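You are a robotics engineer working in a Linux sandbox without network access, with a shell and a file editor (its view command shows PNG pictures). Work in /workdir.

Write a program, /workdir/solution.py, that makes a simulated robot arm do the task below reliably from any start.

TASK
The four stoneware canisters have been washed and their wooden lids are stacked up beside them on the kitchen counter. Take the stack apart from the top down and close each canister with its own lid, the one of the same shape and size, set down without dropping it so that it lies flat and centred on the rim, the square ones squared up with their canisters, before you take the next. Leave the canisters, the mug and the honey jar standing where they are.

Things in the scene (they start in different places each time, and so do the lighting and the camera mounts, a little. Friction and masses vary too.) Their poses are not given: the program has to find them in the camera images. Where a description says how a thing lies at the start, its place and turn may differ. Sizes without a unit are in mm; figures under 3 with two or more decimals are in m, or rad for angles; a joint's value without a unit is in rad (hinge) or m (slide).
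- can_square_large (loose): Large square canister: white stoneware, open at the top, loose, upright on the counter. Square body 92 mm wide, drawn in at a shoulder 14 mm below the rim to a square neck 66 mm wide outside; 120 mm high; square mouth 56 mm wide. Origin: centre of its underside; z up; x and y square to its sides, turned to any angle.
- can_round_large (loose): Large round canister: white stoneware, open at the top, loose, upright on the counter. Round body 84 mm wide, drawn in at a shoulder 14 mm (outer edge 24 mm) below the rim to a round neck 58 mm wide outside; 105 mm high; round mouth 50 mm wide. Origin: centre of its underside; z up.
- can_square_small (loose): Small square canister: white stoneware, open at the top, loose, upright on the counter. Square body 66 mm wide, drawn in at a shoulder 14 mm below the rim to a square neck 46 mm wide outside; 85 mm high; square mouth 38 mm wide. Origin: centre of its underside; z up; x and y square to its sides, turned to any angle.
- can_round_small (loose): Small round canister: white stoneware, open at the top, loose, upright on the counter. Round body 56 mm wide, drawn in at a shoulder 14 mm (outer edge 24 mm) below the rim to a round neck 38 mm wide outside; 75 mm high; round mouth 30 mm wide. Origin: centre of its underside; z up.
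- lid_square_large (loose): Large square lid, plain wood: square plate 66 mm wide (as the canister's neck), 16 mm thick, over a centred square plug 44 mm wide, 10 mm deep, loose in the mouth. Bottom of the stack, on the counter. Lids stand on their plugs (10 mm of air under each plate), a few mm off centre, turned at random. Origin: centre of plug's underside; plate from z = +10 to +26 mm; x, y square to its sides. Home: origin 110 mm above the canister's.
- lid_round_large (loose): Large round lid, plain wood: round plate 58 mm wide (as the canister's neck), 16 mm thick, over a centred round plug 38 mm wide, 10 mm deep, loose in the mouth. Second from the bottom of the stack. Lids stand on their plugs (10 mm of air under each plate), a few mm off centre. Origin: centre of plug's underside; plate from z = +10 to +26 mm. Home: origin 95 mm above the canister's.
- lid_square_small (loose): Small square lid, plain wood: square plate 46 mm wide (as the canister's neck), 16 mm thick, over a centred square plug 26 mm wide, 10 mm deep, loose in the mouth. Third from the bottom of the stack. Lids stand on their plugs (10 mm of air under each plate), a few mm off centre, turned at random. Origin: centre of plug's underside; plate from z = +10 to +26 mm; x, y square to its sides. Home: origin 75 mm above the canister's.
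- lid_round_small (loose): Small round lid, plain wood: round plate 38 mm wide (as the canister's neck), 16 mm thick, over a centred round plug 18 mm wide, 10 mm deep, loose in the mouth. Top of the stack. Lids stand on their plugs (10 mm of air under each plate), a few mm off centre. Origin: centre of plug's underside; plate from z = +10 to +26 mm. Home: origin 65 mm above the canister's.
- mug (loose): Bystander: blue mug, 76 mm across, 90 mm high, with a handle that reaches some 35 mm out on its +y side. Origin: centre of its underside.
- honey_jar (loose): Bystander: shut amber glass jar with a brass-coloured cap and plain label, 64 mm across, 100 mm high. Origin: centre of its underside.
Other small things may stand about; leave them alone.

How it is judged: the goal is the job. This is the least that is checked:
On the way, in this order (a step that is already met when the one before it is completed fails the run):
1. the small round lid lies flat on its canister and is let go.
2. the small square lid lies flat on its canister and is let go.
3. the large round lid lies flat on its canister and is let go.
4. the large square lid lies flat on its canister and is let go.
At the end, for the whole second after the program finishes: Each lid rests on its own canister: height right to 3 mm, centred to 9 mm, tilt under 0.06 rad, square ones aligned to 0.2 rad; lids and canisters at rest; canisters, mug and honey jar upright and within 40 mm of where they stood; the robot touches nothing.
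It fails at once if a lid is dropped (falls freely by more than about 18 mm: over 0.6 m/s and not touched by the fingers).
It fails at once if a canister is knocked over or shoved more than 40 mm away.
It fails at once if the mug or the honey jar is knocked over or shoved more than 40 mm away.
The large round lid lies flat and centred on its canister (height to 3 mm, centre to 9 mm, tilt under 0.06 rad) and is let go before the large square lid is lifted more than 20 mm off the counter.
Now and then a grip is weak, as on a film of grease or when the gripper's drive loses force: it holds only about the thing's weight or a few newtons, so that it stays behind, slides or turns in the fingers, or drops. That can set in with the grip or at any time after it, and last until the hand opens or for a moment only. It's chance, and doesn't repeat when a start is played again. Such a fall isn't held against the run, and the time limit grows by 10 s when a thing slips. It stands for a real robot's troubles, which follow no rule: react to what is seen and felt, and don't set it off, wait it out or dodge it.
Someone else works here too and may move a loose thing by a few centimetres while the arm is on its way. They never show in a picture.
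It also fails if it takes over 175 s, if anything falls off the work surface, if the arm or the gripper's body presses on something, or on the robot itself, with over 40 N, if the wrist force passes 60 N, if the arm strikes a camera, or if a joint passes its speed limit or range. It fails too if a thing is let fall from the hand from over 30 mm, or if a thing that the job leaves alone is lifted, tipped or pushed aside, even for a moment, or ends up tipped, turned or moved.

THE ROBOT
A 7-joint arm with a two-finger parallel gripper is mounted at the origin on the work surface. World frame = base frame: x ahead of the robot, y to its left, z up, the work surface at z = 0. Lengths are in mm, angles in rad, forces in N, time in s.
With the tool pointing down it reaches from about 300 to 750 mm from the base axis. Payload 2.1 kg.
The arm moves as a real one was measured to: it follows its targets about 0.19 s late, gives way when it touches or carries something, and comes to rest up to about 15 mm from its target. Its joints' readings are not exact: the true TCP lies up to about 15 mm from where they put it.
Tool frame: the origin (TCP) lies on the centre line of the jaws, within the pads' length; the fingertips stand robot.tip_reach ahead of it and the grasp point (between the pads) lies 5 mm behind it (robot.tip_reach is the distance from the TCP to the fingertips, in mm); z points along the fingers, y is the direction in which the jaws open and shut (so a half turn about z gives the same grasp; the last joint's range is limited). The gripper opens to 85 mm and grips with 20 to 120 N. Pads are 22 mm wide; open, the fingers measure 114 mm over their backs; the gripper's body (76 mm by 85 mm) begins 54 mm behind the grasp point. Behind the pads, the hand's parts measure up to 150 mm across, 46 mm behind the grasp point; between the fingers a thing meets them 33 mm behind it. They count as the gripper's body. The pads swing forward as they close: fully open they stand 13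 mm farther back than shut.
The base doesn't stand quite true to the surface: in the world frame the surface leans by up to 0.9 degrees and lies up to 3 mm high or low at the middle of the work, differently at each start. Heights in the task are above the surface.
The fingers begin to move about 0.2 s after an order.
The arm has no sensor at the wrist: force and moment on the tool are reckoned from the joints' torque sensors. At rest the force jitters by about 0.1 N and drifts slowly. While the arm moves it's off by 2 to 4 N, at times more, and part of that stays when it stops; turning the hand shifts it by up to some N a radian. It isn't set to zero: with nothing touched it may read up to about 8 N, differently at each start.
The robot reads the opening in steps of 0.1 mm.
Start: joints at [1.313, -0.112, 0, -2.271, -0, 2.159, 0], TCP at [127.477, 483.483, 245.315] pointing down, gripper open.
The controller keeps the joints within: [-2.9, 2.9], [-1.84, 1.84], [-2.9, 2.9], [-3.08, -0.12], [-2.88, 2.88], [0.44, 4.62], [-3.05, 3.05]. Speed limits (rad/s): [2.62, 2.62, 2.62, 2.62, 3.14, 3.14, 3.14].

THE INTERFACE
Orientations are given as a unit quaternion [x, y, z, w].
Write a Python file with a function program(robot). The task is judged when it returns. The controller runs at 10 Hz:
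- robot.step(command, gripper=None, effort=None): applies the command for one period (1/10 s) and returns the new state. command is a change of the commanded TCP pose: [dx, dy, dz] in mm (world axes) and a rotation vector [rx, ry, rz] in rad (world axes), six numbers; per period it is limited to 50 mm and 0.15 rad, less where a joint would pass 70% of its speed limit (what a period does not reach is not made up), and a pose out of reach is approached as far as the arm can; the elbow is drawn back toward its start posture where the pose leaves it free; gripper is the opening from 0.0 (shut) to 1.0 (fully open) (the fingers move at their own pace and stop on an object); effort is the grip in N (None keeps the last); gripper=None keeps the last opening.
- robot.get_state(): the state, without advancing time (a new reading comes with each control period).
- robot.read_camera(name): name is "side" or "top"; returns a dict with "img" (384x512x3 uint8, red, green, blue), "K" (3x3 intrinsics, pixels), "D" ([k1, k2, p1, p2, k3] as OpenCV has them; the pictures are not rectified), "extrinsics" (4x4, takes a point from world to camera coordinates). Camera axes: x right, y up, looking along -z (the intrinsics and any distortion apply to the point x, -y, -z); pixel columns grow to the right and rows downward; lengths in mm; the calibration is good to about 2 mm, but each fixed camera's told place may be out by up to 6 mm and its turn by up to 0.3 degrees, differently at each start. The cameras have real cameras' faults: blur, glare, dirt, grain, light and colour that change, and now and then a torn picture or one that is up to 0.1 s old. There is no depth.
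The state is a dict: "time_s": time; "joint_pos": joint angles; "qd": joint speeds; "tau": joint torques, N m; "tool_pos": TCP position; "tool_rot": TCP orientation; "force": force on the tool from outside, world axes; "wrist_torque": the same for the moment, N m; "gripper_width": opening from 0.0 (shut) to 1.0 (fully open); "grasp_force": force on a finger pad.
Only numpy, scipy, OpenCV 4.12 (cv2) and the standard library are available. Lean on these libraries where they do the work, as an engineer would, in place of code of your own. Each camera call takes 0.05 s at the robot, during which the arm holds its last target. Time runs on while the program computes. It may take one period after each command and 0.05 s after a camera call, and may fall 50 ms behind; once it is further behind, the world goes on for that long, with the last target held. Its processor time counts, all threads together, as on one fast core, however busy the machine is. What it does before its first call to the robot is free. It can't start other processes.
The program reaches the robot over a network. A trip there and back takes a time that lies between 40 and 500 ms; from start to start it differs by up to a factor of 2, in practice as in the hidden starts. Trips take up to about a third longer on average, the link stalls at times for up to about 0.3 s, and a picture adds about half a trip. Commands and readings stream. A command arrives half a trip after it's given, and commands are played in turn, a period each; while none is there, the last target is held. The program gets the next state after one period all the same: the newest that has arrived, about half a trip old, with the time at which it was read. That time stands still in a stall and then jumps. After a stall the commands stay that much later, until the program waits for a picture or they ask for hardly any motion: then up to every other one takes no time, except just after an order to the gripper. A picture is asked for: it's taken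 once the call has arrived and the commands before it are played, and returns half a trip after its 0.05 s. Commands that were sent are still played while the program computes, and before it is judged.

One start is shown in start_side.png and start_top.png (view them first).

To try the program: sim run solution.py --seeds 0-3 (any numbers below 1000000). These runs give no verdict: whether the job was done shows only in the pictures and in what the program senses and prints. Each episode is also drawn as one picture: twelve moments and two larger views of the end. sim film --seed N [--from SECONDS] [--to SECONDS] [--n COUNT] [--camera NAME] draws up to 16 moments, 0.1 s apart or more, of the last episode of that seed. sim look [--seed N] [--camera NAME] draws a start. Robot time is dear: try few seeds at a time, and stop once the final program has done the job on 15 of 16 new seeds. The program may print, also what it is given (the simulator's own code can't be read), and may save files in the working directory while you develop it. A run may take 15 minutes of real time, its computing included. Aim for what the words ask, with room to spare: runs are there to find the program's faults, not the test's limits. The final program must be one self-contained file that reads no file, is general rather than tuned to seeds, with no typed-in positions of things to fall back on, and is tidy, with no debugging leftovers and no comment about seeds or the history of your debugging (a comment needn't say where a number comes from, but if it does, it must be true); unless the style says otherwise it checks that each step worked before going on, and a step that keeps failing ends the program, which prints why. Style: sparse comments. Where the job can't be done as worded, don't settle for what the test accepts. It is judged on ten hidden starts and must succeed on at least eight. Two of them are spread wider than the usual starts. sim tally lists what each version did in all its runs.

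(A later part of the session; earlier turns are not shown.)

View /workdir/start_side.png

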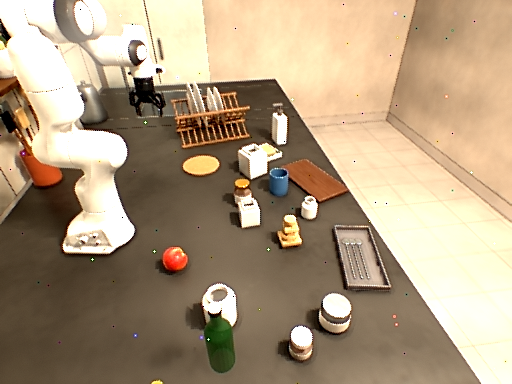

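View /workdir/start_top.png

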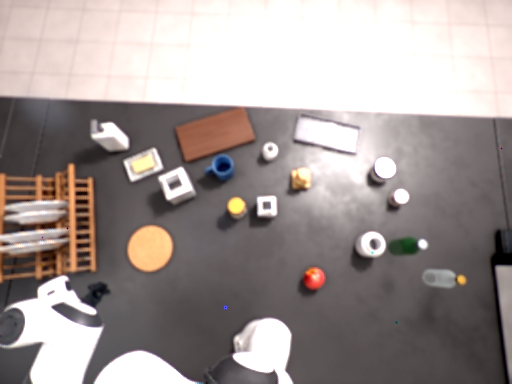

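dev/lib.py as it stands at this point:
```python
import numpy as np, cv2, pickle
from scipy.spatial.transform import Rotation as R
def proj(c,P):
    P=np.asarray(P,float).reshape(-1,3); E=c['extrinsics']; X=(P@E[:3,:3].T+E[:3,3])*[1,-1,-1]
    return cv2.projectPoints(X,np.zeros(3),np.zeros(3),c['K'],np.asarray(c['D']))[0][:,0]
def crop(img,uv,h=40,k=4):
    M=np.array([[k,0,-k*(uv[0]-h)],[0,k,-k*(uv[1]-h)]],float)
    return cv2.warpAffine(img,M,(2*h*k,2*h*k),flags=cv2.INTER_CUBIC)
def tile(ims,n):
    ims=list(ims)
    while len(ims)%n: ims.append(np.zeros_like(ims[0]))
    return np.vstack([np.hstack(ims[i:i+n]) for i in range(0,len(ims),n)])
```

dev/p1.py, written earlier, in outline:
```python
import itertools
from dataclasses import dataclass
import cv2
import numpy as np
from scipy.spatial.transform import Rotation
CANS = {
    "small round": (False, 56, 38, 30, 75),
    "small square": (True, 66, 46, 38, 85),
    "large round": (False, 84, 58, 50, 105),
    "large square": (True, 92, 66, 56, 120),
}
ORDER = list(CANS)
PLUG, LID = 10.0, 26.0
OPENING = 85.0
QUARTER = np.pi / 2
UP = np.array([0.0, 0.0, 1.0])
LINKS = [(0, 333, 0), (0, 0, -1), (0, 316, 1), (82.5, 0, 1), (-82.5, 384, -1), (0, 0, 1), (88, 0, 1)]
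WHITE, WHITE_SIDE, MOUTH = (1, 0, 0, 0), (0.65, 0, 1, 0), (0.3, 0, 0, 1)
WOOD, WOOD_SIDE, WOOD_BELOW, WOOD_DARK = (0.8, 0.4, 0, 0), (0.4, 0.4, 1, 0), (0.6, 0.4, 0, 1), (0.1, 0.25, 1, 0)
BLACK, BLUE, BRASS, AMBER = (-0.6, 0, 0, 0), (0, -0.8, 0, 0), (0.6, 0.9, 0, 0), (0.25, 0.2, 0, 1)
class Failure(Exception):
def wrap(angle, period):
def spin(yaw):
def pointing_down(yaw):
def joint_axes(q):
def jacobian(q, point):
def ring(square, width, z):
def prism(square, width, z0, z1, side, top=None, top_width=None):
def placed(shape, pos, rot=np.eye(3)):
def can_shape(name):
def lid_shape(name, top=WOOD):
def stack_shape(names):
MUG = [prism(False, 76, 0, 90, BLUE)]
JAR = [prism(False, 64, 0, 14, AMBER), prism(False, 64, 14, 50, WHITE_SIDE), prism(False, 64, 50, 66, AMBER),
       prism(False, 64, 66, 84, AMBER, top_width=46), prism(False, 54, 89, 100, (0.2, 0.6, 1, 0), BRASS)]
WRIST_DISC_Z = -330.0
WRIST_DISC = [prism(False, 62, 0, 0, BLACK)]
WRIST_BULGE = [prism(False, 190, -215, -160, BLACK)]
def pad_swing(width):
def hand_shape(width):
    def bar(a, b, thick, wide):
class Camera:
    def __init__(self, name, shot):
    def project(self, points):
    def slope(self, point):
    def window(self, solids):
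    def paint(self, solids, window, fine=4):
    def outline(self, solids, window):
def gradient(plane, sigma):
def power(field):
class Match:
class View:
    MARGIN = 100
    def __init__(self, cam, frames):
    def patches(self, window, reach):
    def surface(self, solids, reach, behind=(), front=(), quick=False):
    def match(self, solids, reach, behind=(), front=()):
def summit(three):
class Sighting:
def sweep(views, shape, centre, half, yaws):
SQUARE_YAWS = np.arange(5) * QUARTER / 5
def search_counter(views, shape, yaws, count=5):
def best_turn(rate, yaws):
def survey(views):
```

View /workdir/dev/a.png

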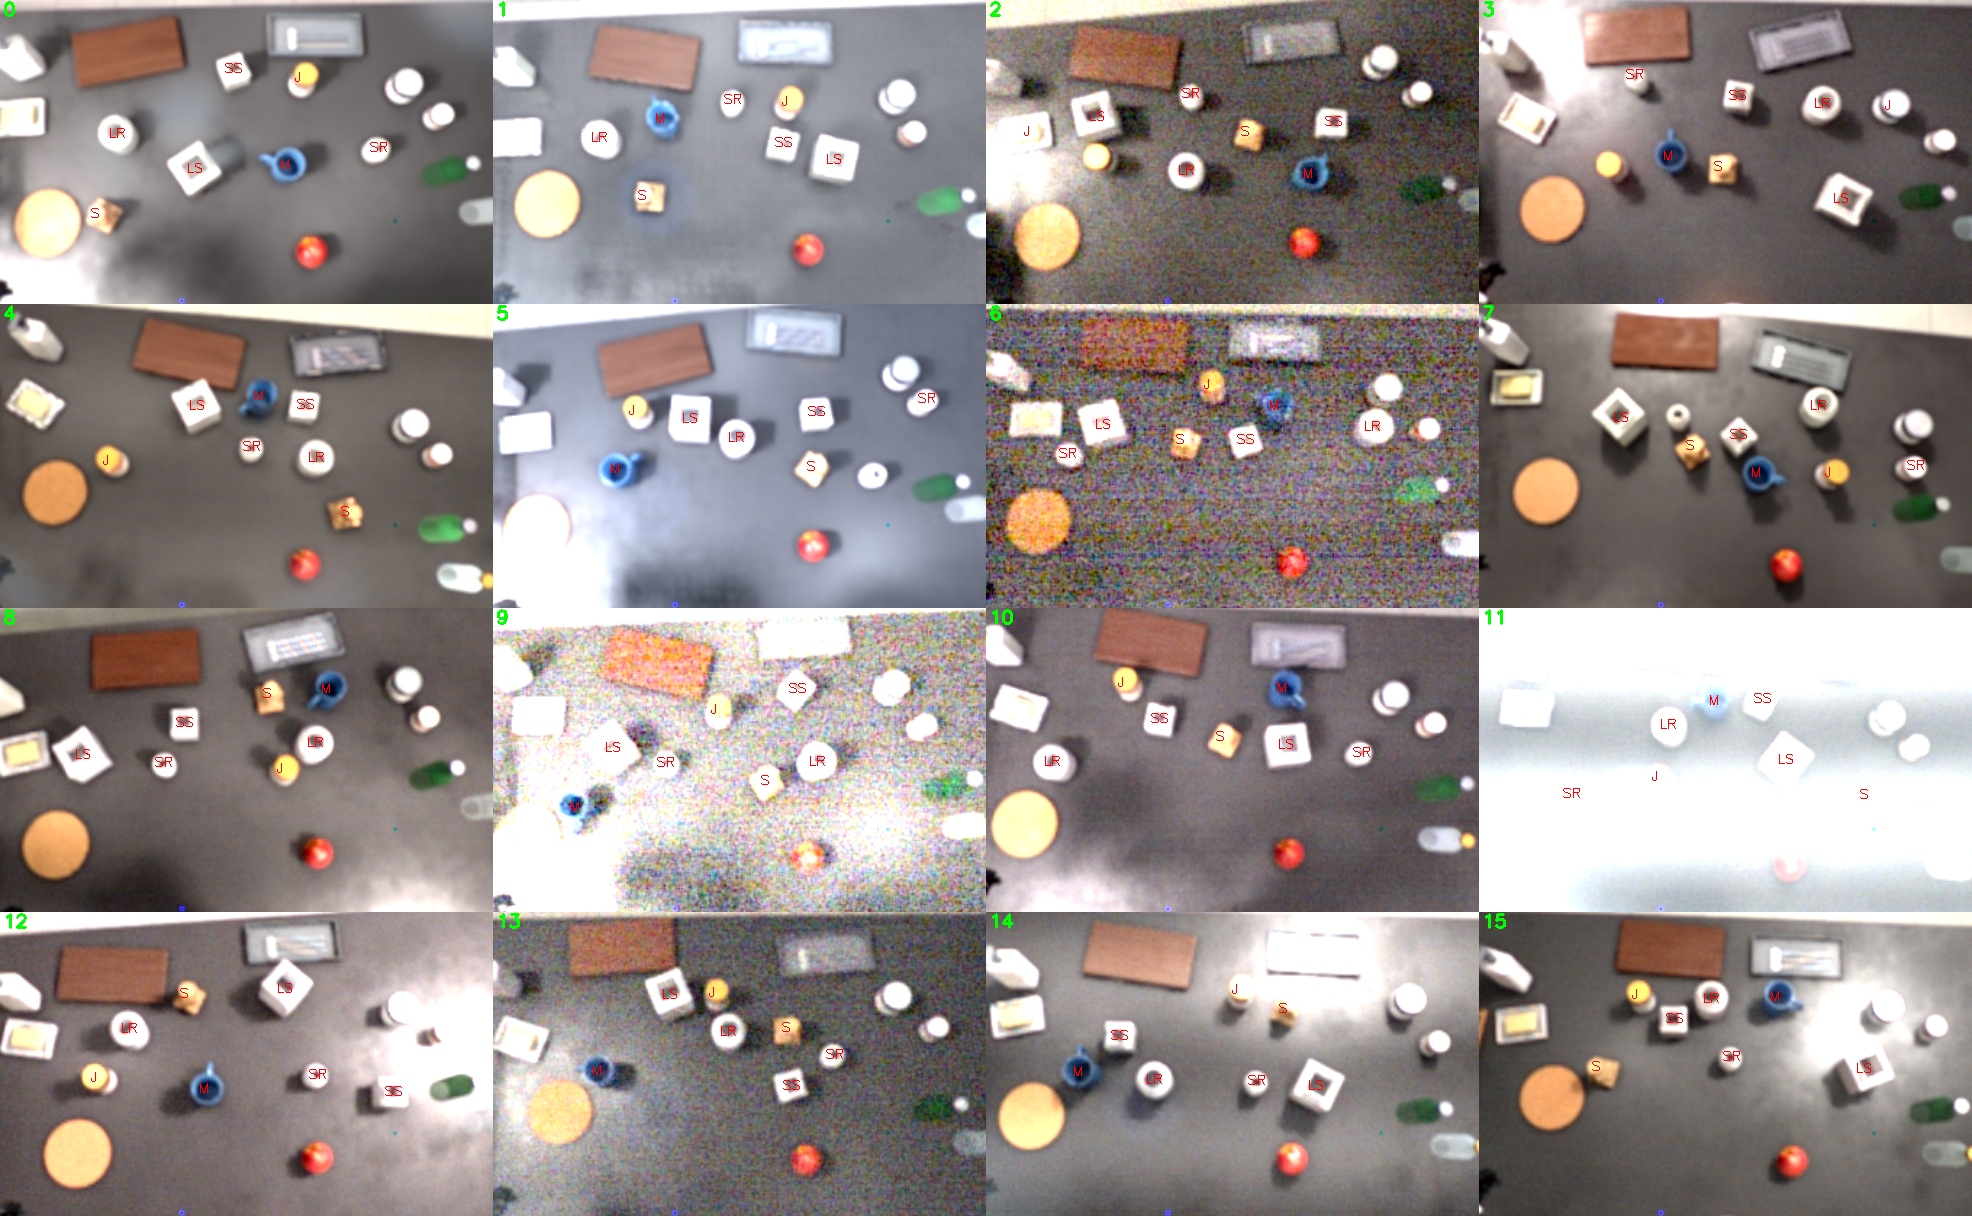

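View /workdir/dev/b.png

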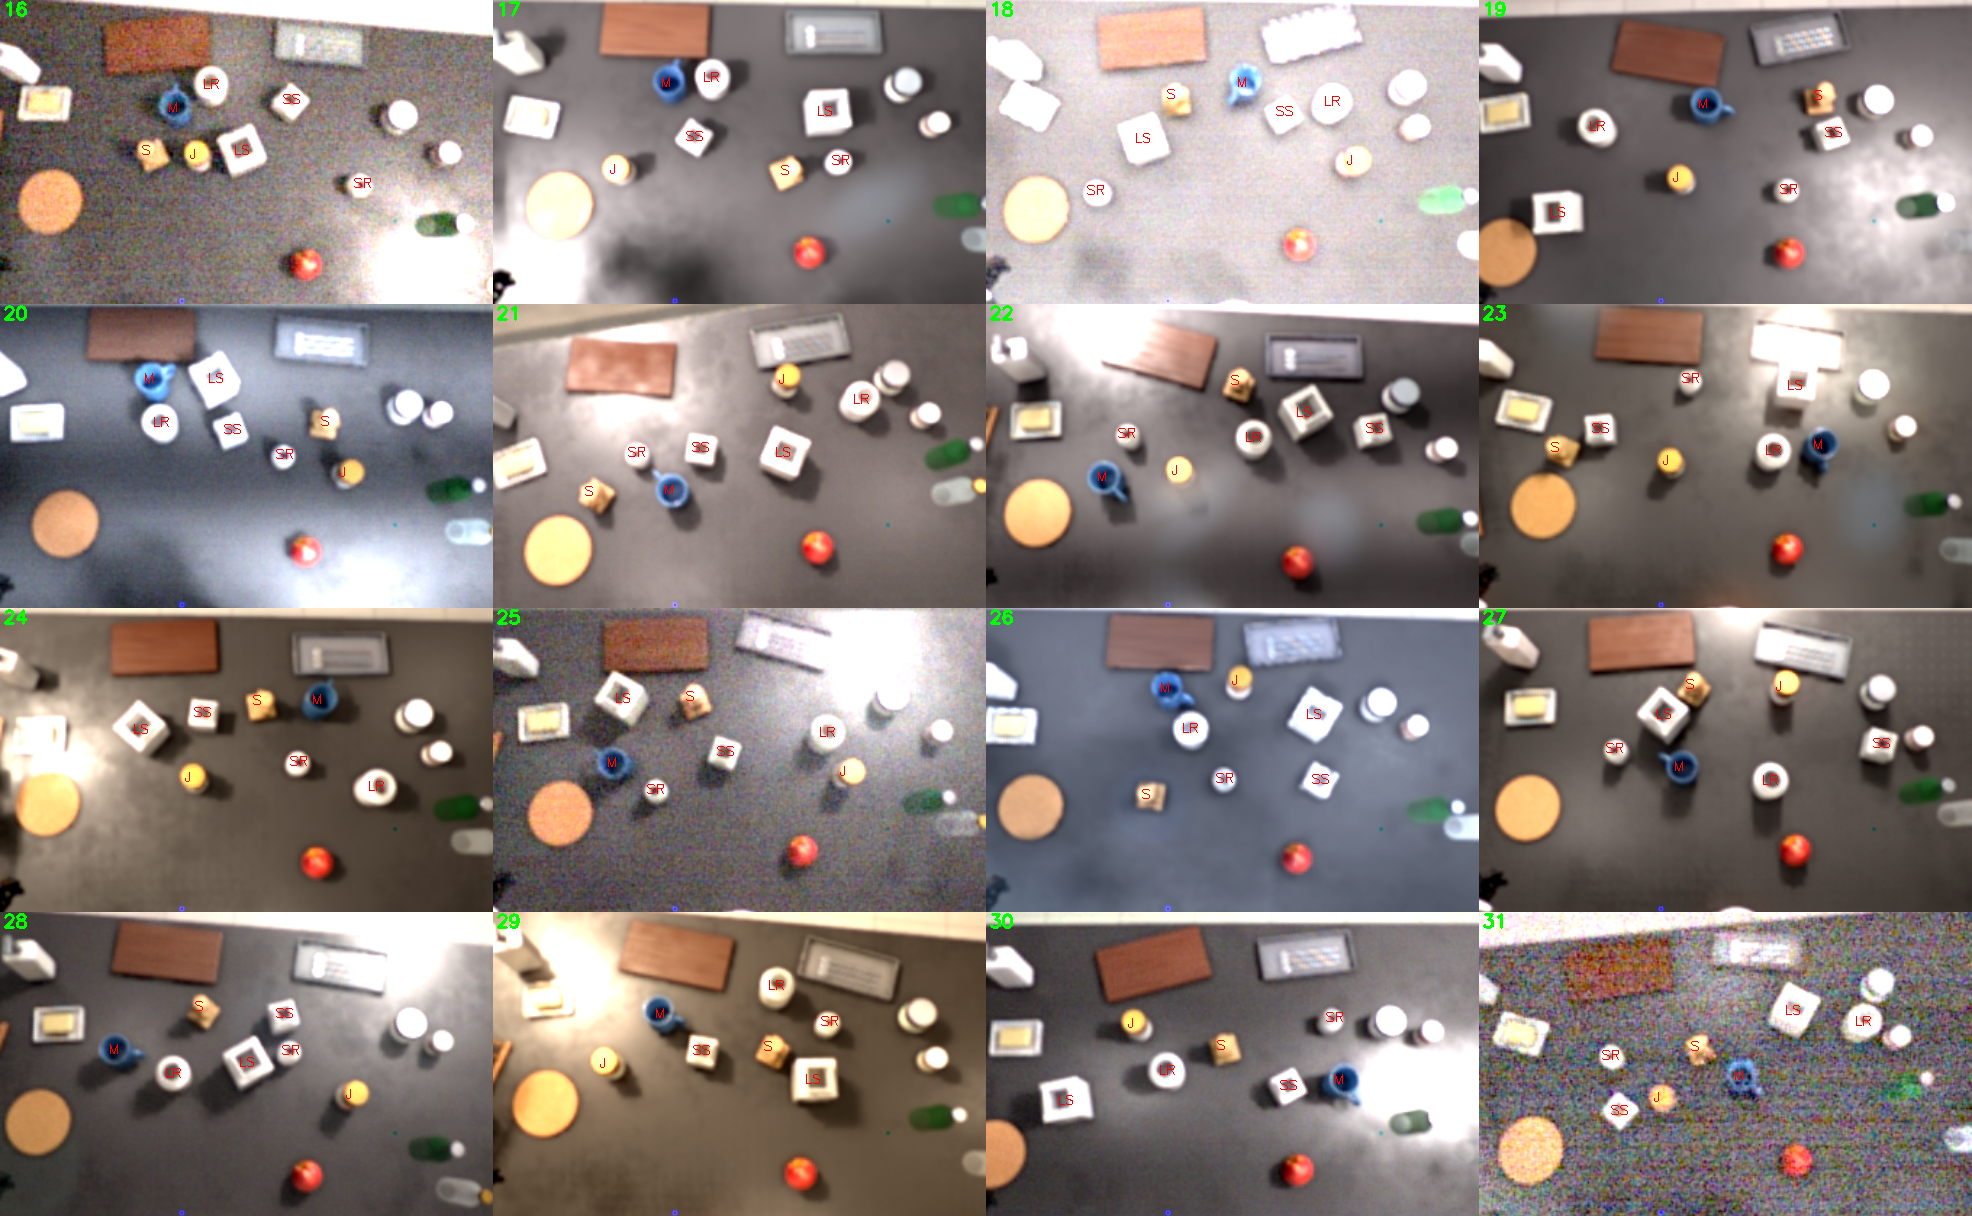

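```bash
cd /workdir; cat > dev/t3.py <<'E'
import sys,time; sys.path.insert(0,'dev')
from lib import *; from p1 import *
np.set_printoptions(precision=2,suppress=True)
def overlay(img,cam,solids,centre,h=32,k=5,shift=(0,0)):
    im=crop(img[...,::-1].astype(np.uint8),centre,h,k)
    m=np.zeros(im.shape[:2],np.uint8)
    for a,b,_,_ in solids:
        p=(cam.project(np.vstack([a,b]))+shift-centre+h)*k
        cv2.fillConvexPoly(m,cv2.convexHull(p.round().astype(np.int32)),255)
    cv2.drawContours(im,cv2.findContours(m,cv2.RETR_LIST,cv2.CHAIN_APPROX_NONE)[0],-1,(0,255,0),1)
    return im
if __name__=='__main__':
  ims=[]
  for s in (5,7,1):
    d=pickle.load(open(f'data/s{s}.pkl','rb'))
    views=[View(Camera(c,d[c][0]),[x['img'] for x in d[c][:4]]) for c in ('side','top')]
    f,o=survey(views)
    for c in sorted(o['small round'],key=lambda c:-c.score)[:2]:
        print(s,c.pos,[m.quality for m in c.fits])
        ims.append(np.vstack([crop(d[v.cam.name][0]['img'][...,::-1].copy(),v.cam.project(c.pos+UP*40)[0],20,8) for v in views]))
  top=np.hstack(ims);ims=[]
  log,pics=pickle.load(open('data/exp1.pkl','rb'));seen=set()
  for t,c,d,s in pics:
    if c!='side' or (t in seen and t!='m4'):continue
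    seen.add(t)
    cam=Camera(c,d);v=View(cam,[d['img']]);Rm=R.from_quat(s['tool_rot']).as_matrix()
    b,(f1,f2)=hand_shape(s['gripper_width']*85);sol=placed(b+f1+f2,s['tool_pos'],Rm)
    m=v.match(sol,5,front=placed(WRIST_BULGE,s['tool_pos'],Rm));print(t,m.shift,'%.2f'%m.quality)
    ims.append(overlay(d['img'],cam,sol,cam.project(s['tool_pos']+Rm@[0,0,-55])[0],shift=m.shift))
  cv2.imwrite('dev/a.png',np.vstack([top,tile(ims[:18],6)]))
E
python3 dev/t3.py
```

View /workdir/dev/a.png

```text
5 [ 569. -528.    0.] [0.3962196111679077, 0.8152932524681091]
5 [ 387. -358.    0.] [0.21637342870235443, 0.816807210445404]
7 [ 506. -495.    0.] [0.3227536976337433, 0.7123278379440308]
7 [584. 128.   0.] [0.3118526339530945, 0.6985269784927368]
1 [619.   0.   0.] [0.5311160087585449, 0.8240296840667725]
1 [ 518. -480.    0.] [0.391478955745697, 0.6821624636650085]
bg [-0.03  4.53] 0.35
m1 [-0.7   3.22] 0.31
m2 [-1.36  2.43] 0.36
m3 [-0.79  0.47] 0.32
y0 [-0.69  2.6 ] 0.33
y1 [-0.49  0.84] 0.28
y2 [-0.62  1.23] 0.28
y3 [-0.77  0.46] 0.33
y4 [-1.71  1.07] 0.43
y5 [-0.72  0.73] 0.27
y6 [-0.38  0.66] 0.31
y7 [-0.76  2.86] 0.30
m4 [-0.92  1.59] 0.28
m4 [-0.92  1.57] 0.28
m4 [-0.7   1.08] 0.23
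m4 [-0.71  1.09] 0.23
t1 [ 0.63 -1.65] 0.96
t2 [-0.29  3.19] 0.27
hold [-1.07  1.23] 0.44
```

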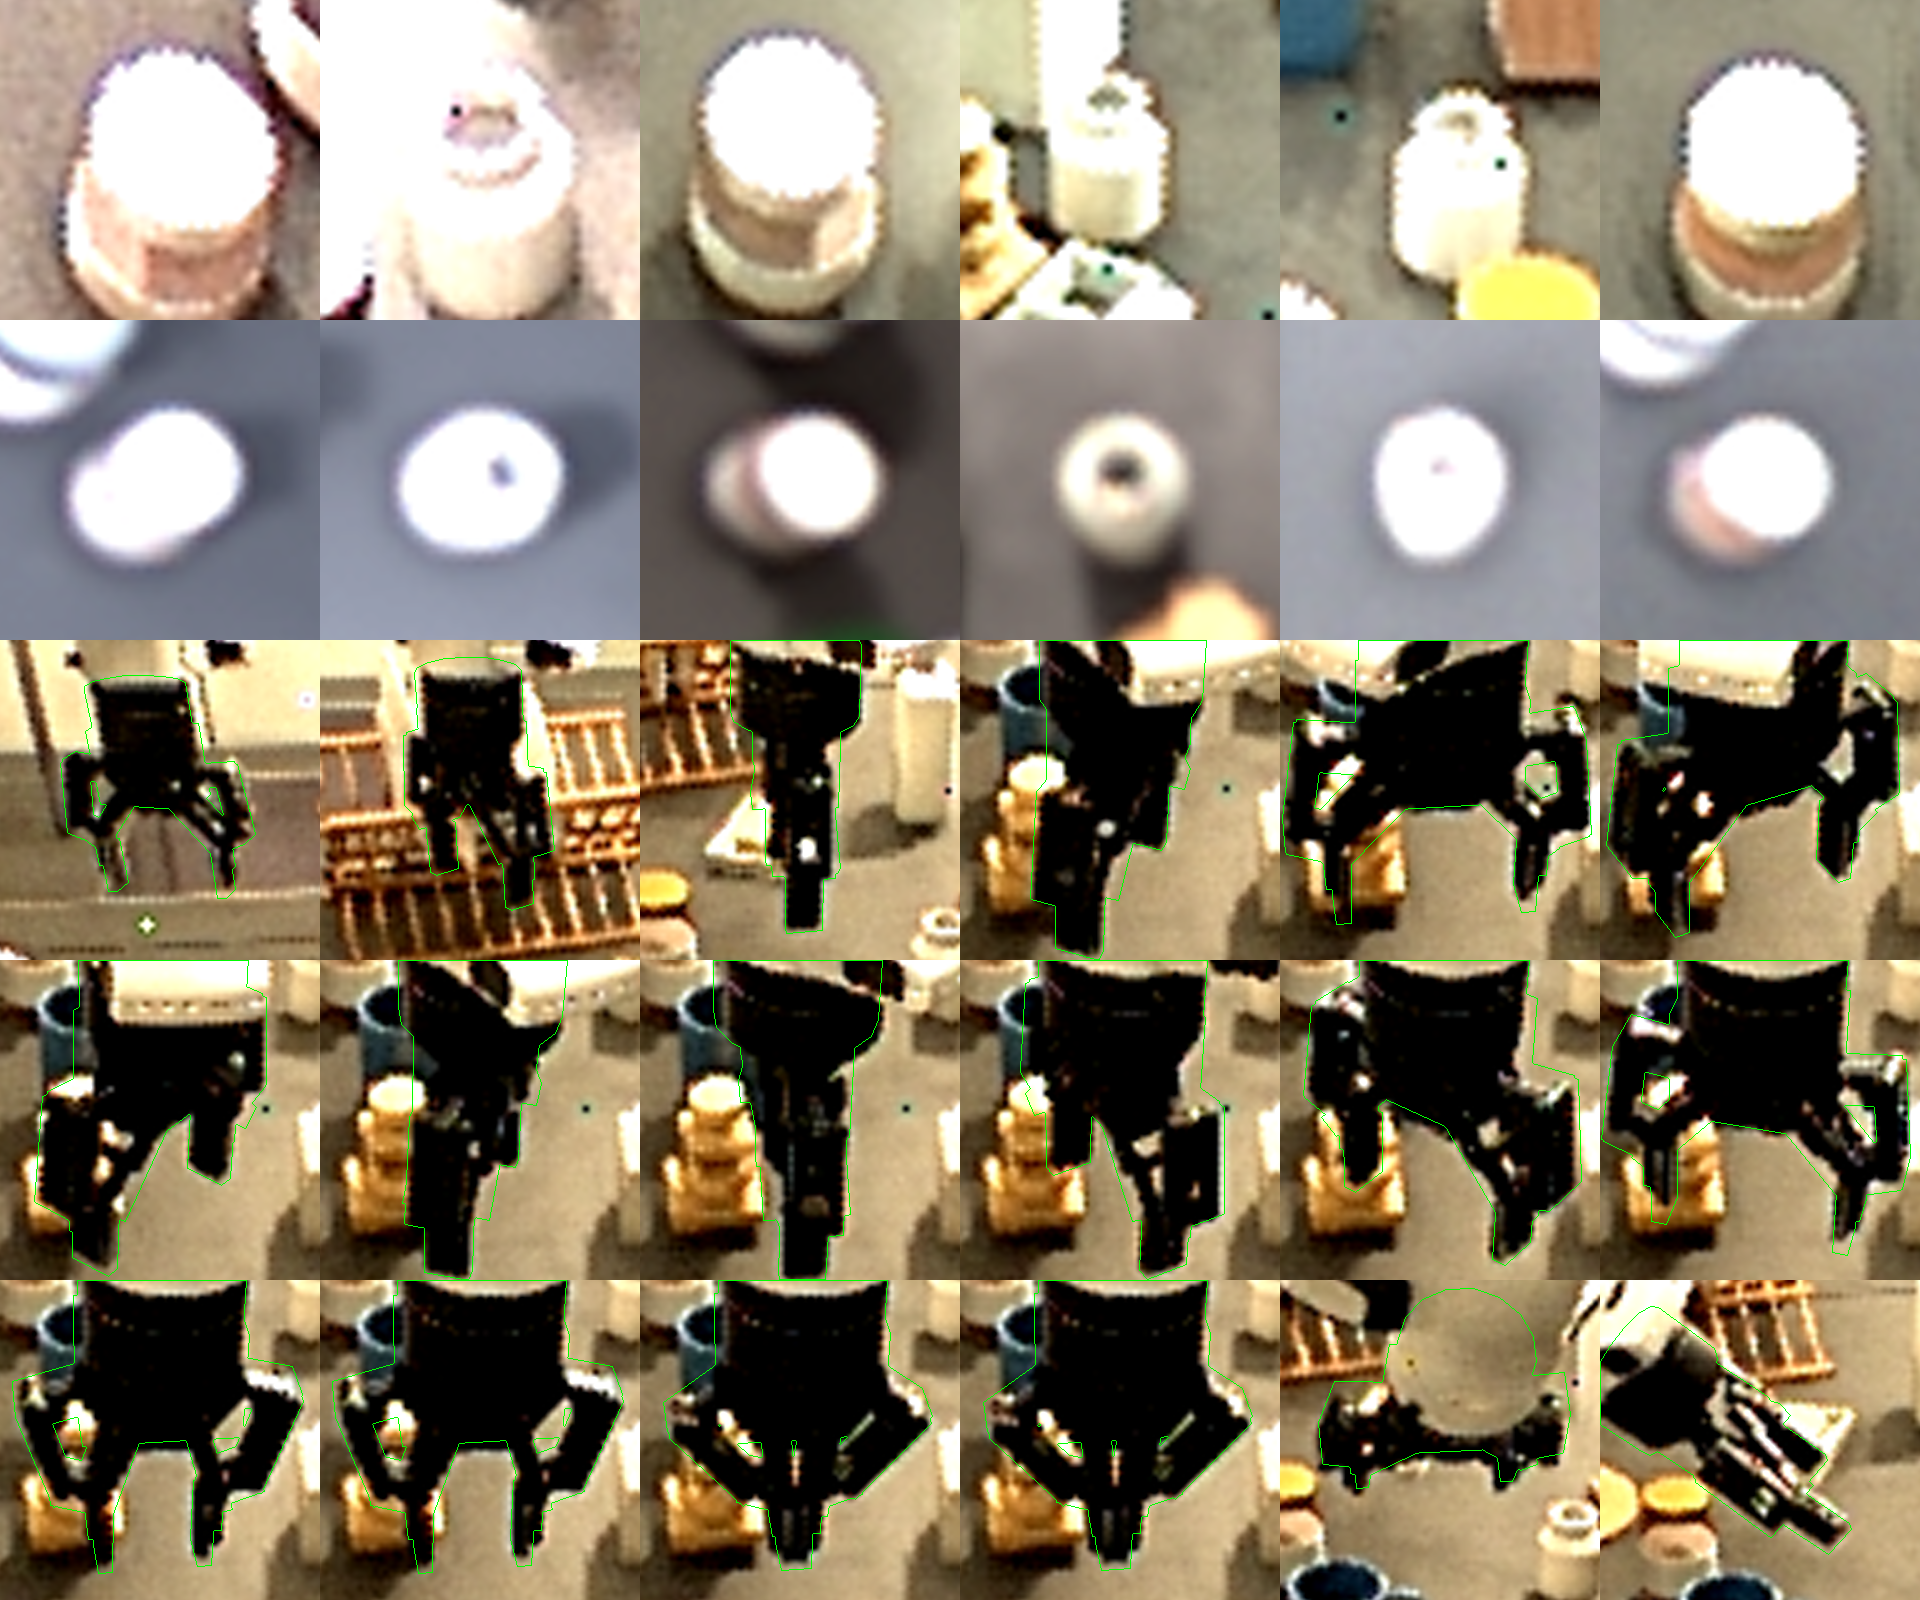

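```bash
cd /workdir; cat > dev/p2.py <<'E'


@dataclass
class Pose:
    pos: np.ndarray
    rot: np.ndarray

    def to(self, other):
        return np.r_[other.pos - self.pos, Rotation.from_matrix(other.rot @ self.rot.T).as_rotvec()]


class Arm:
    # share of a command that does not show in the reading yet, by its age in periods
    PENDING = np.array([1, 1, 1, 0.95, 0.6, 0.25, 0.08])
    # how far a joint's target must lead before friction lets it move
    STICTION = np.array([0, 8, 0, 8, 6, 8, 4]) * 1e-3

    def __init__(self, robot):
        self.robot = robot
        self.state = robot.get_state()
        self.sent = np.zeros((len(self.PENDING), 6))
        self.lead = np.zeros(7)

    @property
    def pose(self):
        return Pose(np.array(self.state["tool_pos"]), Rotation.from_quat(self.state["tool_rot"]).as_matrix())

    @property
    def width(self):
        return self.state["gripper_width"] * OPENING

    def step(self, twist=np.zeros(6), **grip):
        J = jacobian(self.state["joint_pos"], self.state["tool_pos"])
        lead = np.clip(self.lead + 3 * np.linalg.pinv(J) @ twist, -self.STICTION, self.STICTION)
        self.state = self.robot.step(twist + J @ (lead - self.lead), **grip)
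        self.lead = lead
        self.sent = np.vstack([twist, self.sent[:-1]])

    def wait(self, periods):
        for _ in range(periods):
            self.step()

    def picture(self, name):
        shot = self.robot.read_camera(name)
        self.state = self.robot.get_state()
        self.sent = np.vstack([np.zeros((4, 6)), self.sent[:-4]])
        return shot

    def remaining(self, goal):
        return self.pose.to(goal) - self.PENDING @ self.sent

    def glide(self, *poses):
        """Runs through poses without feedback, rounding the corners."""
        legs = [self.remaining(poses[0])] + [a.to(b) for a, b in zip(poses, poses[1:])]
        plan, start = np.zeros((200, 6)), 0
        for leg in legs:
            far, turn = np.linalg.norm(leg[:3]), np.linalg.norm(leg[3:])
            n = int(np.ceil(max(far / 28, np.sqrt(far) * 0.7, turn / 0.08, 1)))
            u = np.linspace(0, 1, n + 1)
            plan[start:start + n] += np.diff(u * u * (3 - 2 * u))[:, None] * leg
            start += n - min(n // 4, 2)
        for twist in plan[:start + 2]:
            self.step(twist)

    def servo(self, goal, speed):
        """One period of closing in on a pose, at up to `speed` mm/s vertically."""
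        twist = self.remaining(goal) * [0.4, 0.4, 0.5, 0.25, 0.25, 0.3]
        limit = np.array([4, 4, speed / 10, 0.03, 0.03, 0.05])
        self.step(np.clip(twist, -limit, limit))
E
cat > dev/e2.py <<'E'

import pickle
def program(robot):
    arm=Arm(robot);pics=[];log=[]
    def snap(t,cams):
        for c in cams: pics.append((t,c,arm.picture(c),arm.state))
    def P(x,y,z,yaw): return Pose(np.array([x,y,z],float),pointing_down(yaw))
    def down(x,y,z,yaw):
        g=P(x,y,z,yaw)
        for i in range(30):
            left=arm.remaining(g)[2]
            arm.servo(g,40 if left<-20 else 12)
            e=arm.pose.to(g); log.append((arm.state['time_s'],e,arm.state['force']))
        log.append(None)
    snap('bg',['side','top']*3)
    for k,(x,y,yaw) in enumerate([(450,330,.3),(620,100,1.2),(430,0,0.),(620,-250,-.8)]):
        arm.glide(P(x,y,225,yaw));arm.wait(2);snap('p%d'%k,['top','side']);down(x,y,165,yaw);snap('q%d'%k,['top','side'])
    arm.glide(P(620,-250,220,-.8),P(330,-300,200,0));arm.wait(3)
    for w,yaws in ((1.,(0,.6,1.3)),(.55,(1.3,.7,0,-.7)),(.2,(-1.5,)),(0.,(-1.5,-.7,0))):
        arm.step(gripper=w);
        for i in range(8): arm.step(); log.append((arm.state['time_s'],arm.width,arm.state['grasp_force']))
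        for y in yaws:
            arm.glide(P(330,-300,200,y));arm.wait(3);snap('y',['side'])
    pickle.dump((log,pics),open('/workdir/data/exp2_%d.pkl'%int(pics[0][2]['extrinsics'][0,3]),'wb'))
E
cat dev/p1.py dev/p2.py dev/e2.py > dev/exp2.py; sim run dev/exp2.py --seeds 8;  sim run dev/exp2.py --seeds 26; ls data/exp2*
python3 - <<'E'
import pickle,glob,numpy as np
np.set_printoptions(precision=1,suppress=True,linewidth=200)
log,_=pickle.load(open(glob.glob('data/exp2*')[0],'rb'))
for i,l in enumerate(log):
    if l is None: print()
    elif np.ndim(l[1]): 
        if i%2==0: print('%.2f'%l[0],l[1][:3],l[1][3:]*1000,l[2])
    else: print('%.2f %.1f %.1f'%l,end=' | ')
E
```

```text
seed 8: ran (53.19 s)
  peaks (forces smoothed over 0.04 s; joint_speed as a share of its limit): {'wrist_N': 1.49, 'joint_speed': 0.54}
seed 8 drawn, picture: /workdir/pics/film_34_8.png
1 run
seed 26: ran (51.71 s)
  peaks (forces smoothed over 0.04 s; joint_speed as a share of its limit): {'wrist_N': 1.45, 'joint_speed': 0.56}
seed 26 drawn, picture: /workdir/pics/film_35_26.png
1 run
data/exp2_-512.pkl
data/exp2_-513.pkl
5.28 [ -0.9   0.7 -58.1] [ 14.1  16.4 -13.2] [-2.7  6.   3.4]
5.52 [ -0.9   0.7 -58.1] [ 14.1  16.4 -13.1] [-2.7  5.8  3.4]
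5.72 [  0.7  -0.2 -55.7] [10.   8.  -6.9] [-3.1  5.2  2.4]
5.92 [  4.5   1.4 -45.5] [ 15.5 -11.9   1.1] [-3.7  5.6  3.7]
6.12 [  5.4   2.  -37.7] [ 17.6 -20.7   5.9] [-1.5  4.4  3.5]
6.29 [  4.8   2.  -31.4] [ 16.6 -20.5   8. ] [-3.3  7.2  3.6]
6.49 [  2.9   1.4 -23.5] [ 13.2 -15.2   9.5] [-1.7  5.   2.8]
6.72 [  1.    0.3 -16.7] [ 9.2 -9.4  9.7] [-2.7  6.   2.7]
6.91 [  0.3  -0.4 -14.7] [ 5.4 -6.   9.8] [-1.2  6.2  2.1]
7.12 [  0.2  -0.7 -12.9] [ 1.9 -3.7  9. ] [-3.2  7.3  2.9]
7.28 [  0.2  -0.7 -10.9] [ 0.2 -2.8  7.3] [-3.2  6.2  1.9]
7.51 [ 0.4 -0.5 -8.1] [-1.4 -2.6  5.1] [-2.4  5.8  4.2]
7.68 [ 0.4 -0.4 -6. ] [-2.3 -2.7  3.7] [-3.4  6.8  3.9]
7.92 [ 0.4 -0.5 -3.2] [-3.2 -2.9  2.5] [-2.6  5.9  3.6]
8.12 [ 0.5 -0.6 -1.1] [-3.8 -3.2  1.9] [-3.9  4.6  3.9]

11.78 [ -3.5  -4.4 -60.5] [-16.5  -3.7  -0.1] [-0.6  0.8  1.2]
11.97 [ -3.5  -4.3 -60.4] [-16.4  -3.7  -0. ] [-0.9  0.7  1.6]
12.16 [ -1.5  -2.6 -56.1] [-14.9 -11.7   2. ] [-0.9  0.1  2.9]
12.37 [  2.7  -0.6 -45.7] [-12.5 -28.7   4.3] [-0.6  0.1  4.5]
12.57 [  3.4  -0.2 -37.3] [-10.4 -30.6   2.5] [0.5 0.4 2.8]
12.79 [  2.8   0.  -28.6] [ -7.6 -25.4  -1.3] [-0.4  0.9  2.2]
12.97 [  1.6   0.  -22.1] [ -5.5 -18.6  -4.3] [0.3 0.4 2.3]
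13.17 [  0.6   0.1 -16.8] [ -3.5 -12.1  -7.7] [-0.4  0.9  2.1]
13.36 [  0.2   0.3 -14.7] [ -2.7  -7.7 -10.1] [ 0.4 -0.6  2.4]
13.58 [  0.2   0.4 -12.7] [ -2.3  -4.4 -11.8] [-0.4  0.8  3.3]
13.75 [  0.2   0.5 -10.8] [ -1.8  -2.7 -10.9] [-1.8  1.5  2.8]
13.93 [ 0.2  0.4 -8.5] [-1.2 -1.6 -8.6] [-0.3  2.   3. ]
14.18 [ 0.2  0.2 -5.6] [-0.4 -0.8 -5.1] [-0.2  0.9  2.5]
14.38 [ 0.2  0.  -3.1] [-0.1 -0.5 -2.4] [1.  0.6 2.5]
14.56 [ 0.1 -0.1 -1.1] [-0.3 -0.4 -0.7] [0.3 1.1 2.1]

18.25 [-10.9  -2.3 -64.9] [24.6 15.6 -4. ] [-2.7  8.2  1.7]
18.39 [-10.9  -2.3 -64.9] [24.6 15.6 -4. ] [-2.7  8.2  1.7]
18.62 [ -9.4  -1.9 -63.4] [24.6 12.3 -3.3] [-3.1  7.9  2.4]
18.83 [ -4.4  -0.4 -58.2] [24.9  0.5 -0.1] [-3.8  9.3  3.3]
19.05 [  5.2   1.8 -48.4] [ 25.3 -21.7   4.1] [-3.1  8.8  2.2]
19.24 [  8.6   2.4 -40.3] [ 23.3 -28.5   8.2] [-2.9  9.3  2.5]
19.43 [  8.9   2.  -32.8] [ 18.9 -27.4  11.7] [-2.9  7.8  3.9]
19.65 [  6.3   0.9 -24.4] [ 12.1 -19.5  10.8] [-3.2  9.2  4. ]
19.83 [  3.1   0.1 -17.2] [  7.2 -12.8   8.5] [-3.4  8.4  1.9]
20.06 [  0.7  -0.2 -12.2] [ 3.3 -8.7  4.8] [-4.9  8.6  2.1]
20.26 [ -0.4  -0.2 -10.4] [ 1.2 -5.2  2.4] [-2.1  7.9  2.4]
20.43 [-0.7 -0.1 -8.7] [ 0.2 -3.2  1. ] [-3.1  7.1  2.7]
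20.52 [-0.7 -0.1 -7.6] [-0.2 -2.3  0.5] [-3.4  6.8  2.6]
20.85 [-0.2 -0.1 -3.6] [-0.5 -0.7 -0.3] [-3.5  8.6  3.9]
21.04 [-0.  -0.1 -1.9] [-0.5 -0.6 -0.4] [-3.5  8.3  3.5]

24.83 [ -4.2  -0.3 -60.3] [ 19.5  20.4 -12.7] [ 0.8 12.1  2.7]
25.03 [ -3.8  -0.4 -59.9] [ 18.6  18.8 -12.1] [ 0.9 12.7  3.3]
25.23 [ -1.1  -0.3 -52.3] [10.9  5.7 -7.3] [ 1.8 12.5  3.4]
25.44 [  1.1   0.1 -41.8] [ 1.9 -7.7 -4.3] [ 0.3 12.8  2.4]
25.64 [  2.3  -0.7 -34.5] [ -5.9 -16.3  -4. ] [ 1.8 10.9  2.8]
25.83 [  1.9  -1.4 -27.8] [ -9.9 -16.7  -4.5] [ 1.1 11.2  2.4]
26.03 [  1.   -1.8 -21. ] [-11.5 -12.8  -3.8] [-0.1 10.9  3.3]
26.24 [ -0.   -1.7 -18.3] [-12.1  -7.    0.3] [ 1.  12.4  2.6]
26.41 [ -0.5  -1.5 -17.1] [-12.3  -3.    4. ] [ 2.3 12.6  3.8]
26.63 [ -0.5  -1.4 -15.1] [-12.7   0.3   6.3] [ 2.1 11.8  2.3]
26.82 [ -0.1  -0.6 -13. ] [-8.6  0.4  4. ] [ 0.1 13.1  2.3]
27.02 [  0.4   0.1 -10.5] [-3.8 -0.5 -0.5] [ 0.  12.   3.1]
27.21 [ 0.6  0.5 -8.3] [-1.  -0.9 -3.2] [ 1.2 12.6  2.8]
27.37 [ 0.6  0.6 -6.4] [ 0.6 -1.2 -3.1] [ 1.5 12.2  3.2]
27.64 [ 0.1 -0.1 -3.1] [-0.2 -0.3  0.7] [ 1.7 12.1  3.3]

30.88 85.0 0.0 | 31.01 85.0 0.0 | 31.11 85.0 0.0 | 31.20 85.0 0.0 | 31.31 85.0 0.0 | 31.41 85.0 0.0 | 31.50 85.0 0.0 | 31.61 85.0 0.0 | 36.37 85.0 0.0 | 36.47 85.0 0.0 | 36.57 85.0 0.0 | 36.67 79.4 0.0 | 36.75 68.3 0.0 | 36.85 53.9 0.0 | 36.95 46.7 0.0 | 37.06 46.7 0.0 | 43.48 46.7 0.0 | 43.63 46.7 0.0 | 43.73 46.7 0.0 | 43.83 46.2 0.0 | 43.92 32.3 0.0 | 43.99 22.4 0.0 | 44.12 16.9 0.0 | 44.21 16.9 0.0 | 46.23 16.9 0.0 | 46.32 16.9 0.0 | 46.42 16.9 0.0 | 46.50 14.6 0.0 | 46.62 0.3 0.0 | 46.73 0.0 0.0 | 46.79 0.0 0.0 | 46.92 0.0 0.0 |
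```

```bash
cd /workdir; cat > dev/t4.py <<'E'
import sys,time,glob; sys.path.insert(0,'dev')
from lib import *; from p1 import *; from t3 import overlay
np.set_printoptions(precision=2,suppress=True,linewidth=200)
def shape(width,p):
    def bar(a, b, thick, wide):
        along = (b - a) / np.linalg.norm(b - a)
        side = np.array([-along[1], along[0]]) * thick / 2
        a, b = a - along * thick / 3, b + along * thick / 3
        outline = np.array([a + side, a - side, b - side, b + side])
        return np.c_[np.full(4, -wide / 2), outline], np.c_[np.full(4, wide / 2), outline], BLACK, BLACK
    inner, outer = np.array([13.2, -87.7+p['iz']]), np.array([30.6, -93.7+p['oz']])
    tip=14-pad_swing(width)
    joint = np.array([width / 2 + p['jy'], tip-p['jz']])
    knuckle = outer + spin(p['ang']/100 * (1 - width / OPENING))[:2, :2] @ [p['ky'], p['kz']]
    heel = joint + [p['hy'], p['hz']]
    finger = [bar(inner, joint, p['t1'], p['w1']), bar(outer, knuckle, p['t2'], p['w2']), bar(knuckle, heel, p['t3'], p['w3']),
              bar(heel, joint, p['t4'], p['w4']), bar(joint + [p['fy'], 0], joint + [p['fy'], p['fz']], p['t5'], p['w5']),
              bar(np.array([width/2+3.75,tip-35]), np.array([width/2+3.75,tip-2.5]), 7.5, 22)]
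    body = [prism(False, p['bw'], -160, p['bz'], BLACK), prism(False,p['bw'],p['bz'],p['bz']+p['cz'],BLACK,top_width=p['cw']),bar(np.array([0, -105.0]), np.array([0, p['boxz']-p['t6']/3]), p['t6'], p['w6'])]
    return body+finger+placed(finger, np.zeros(3), spin(np.pi))
P=dict(iz=0,oz=0,jy=7.5,jz=44.5,ang=80,ky=31.5,kz=-4.1,hy=18,hz=-6.5,t1=12,w1=39,t2=13,w2=24,t3=11,w3=27,t4=11,w4=27,fy=-1,fz=20,t5=11,w5=18,bw=75,bz=-118,cz=15,cw=50,boxz=-74,t6=70,w6=40)
groups=[]
def item(d,s):
    cam=Camera('side',d);return (View(cam,[d['img']]),s,R.from_quat(s['tool_rot']).as_matrix(),d['img'])
_,pics=pickle.load(open('data/exp1.pkl','rb'))
groups.append([item(d,s) for t,c,d,s in pics if c=='side' and (t[0]=='y' or t=='m4')][::2])
for f in sorted(glob.glob('data/exp2*')):
    _,pics=pickle.load(open(f,'rb'));groups.append([item(d,s) for t,c,d,s in pics if t=='y'])
def matches(p,g): return [v.match(placed(shape(s['gripper_width']*85,p),s['tool_pos'],Rm),4,front=placed(WRIST_BULGE,s['tool_pos'],Rm)) for v,s,Rm,_ in g]
def cost(p):
    c=0
    for g in groups:
        M=matches(p,g);S=np.array([m.shift for m in M])
        c+=-np.mean([m.quality for m in M])+0.1*np.mean(np.minimum(((S-np.median(S,0))**2).sum(1),1))
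    return c+2e-5*sum((p[k]-P[k])**2 for k in P)
if __name__=='__main__':
    p=dict(P);best=cost(p);print(best)
    for step in (4,3,2,2,1,1):
        for k in p:
            for sg in (1,-1):
                moved=False
                while True:
                    q=dict(p);q[k]+=sg*step;c=cost(q)
                    if c<best-1e-4: p,best,moved=q,c,True
                    else: break
                if moved:break
        print(step,best,flush=True)
    print(p);ims=[]
    for g in groups:
        M=matches(p,g);print(np.array([[*m.shift,m.quality] for m in M]).T)
        for (v,s,Rm,img),m in list(zip(g,M))[::2]:
            ims.append(overlay(img,v.cam,placed(shape(s['gripper_width']*85,p),s['tool_pos'],Rm),v.cam.project(s['tool_pos']+Rm@[0,0,-55])[0],shift=m.shift))
    cv2.imwrite('dev/a.png',tile(ims[:18],6))
E
time python3 dev/t4.py
python3 - <<'E'
import sys,glob; sys.path.insert(0,'dev')
from lib import *; from p1 import *; from t3 import overlay
ims=[]
for f in sorted(glob.glob('data/exp2*')):
  for t,c,d,s in pickle.load(open(f,'rb'))[1]:
    if c=='top' and t!='bg':
        cam=Camera(c,d);Rm=R.from_quat(s['tool_rot']).as_matrix();p=s['tool_pos']+Rm@[0,0,-330]
        ims.append(overlay(d['img'],cam,placed(WRIST_DISC,p,Rm),cam.project(p)[0],40,3))
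cv2.imwrite('dev/b.png',tile(ims,8))
E
```

View /workdir/dev/a.png

View /workdir/dev/b.png

```text
-0.9132833822492794
4 -1.2259145816746286
3 -1.3080505323698823
2 -1.3424724346963144
2 -1.3547481661413914
1 -1.3646322139015044
1 -1.3677678393874606
{'iz': 9, 'oz': 7, 'jy': 7.5, 'jz': 42.5, 'ang': 87, 'ky': 31.5, 'kz': -1.0999999999999996, 'hy': 18, 'hz': -5.5, 't1': 10, 'w1': 28, 't2': 2, 'w2': 28, 't3': 11, 'w3': 24, 't4': 4, 'w4': 22, 'fy': -1, 'fz': 32, 't5': 13, 'w5': 15, 'bw': 76, 'bz': -114, 'cz': 13, 'cw': 50, 'boxz': -64, 't6': 59, 'w6': 35}
[[-0.62 -0.42 -0.55 -0.96 -1.06 -0.74 -0.57 -0.77 -0.83 -0.64]
 [ 0.71  0.    0.37  0.2   0.33  0.04  0.57  0.85  0.96 -0.23]
 [ 0.5   0.43  0.46  0.5   0.58  0.45  0.5   0.51  0.51  0.44]]
[[-0.99 -0.35 -0.74 -0.42 -0.11 -0.83 -0.78 -0.61 -0.5  -1.16 -0.82]
 [ 1.1   1.75  0.58  1.1   1.08  0.81  0.74  0.74  0.77  0.33  0.9 ]
 [ 0.58  0.38  0.49  0.56  0.4   0.57  0.46  0.65  0.58  0.45  0.46]]
[[-1.09 -0.63 -0.9  -0.89 -0.49 -1.   -1.38 -0.8  -0.92 -1.34 -1.05]
 [-0.33 -0.08 -0.26 -0.6  -0.19 -0.5  -0.34 -0.1  -0.1  -0.7  -0.58]
 [ 0.44  0.38  0.5   0.58  0.4   0.46  0.3   0.59  0.51  0.27  0.45]]

real	1m1.637s
user	1m1.735s
sys	0m0.258s
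```

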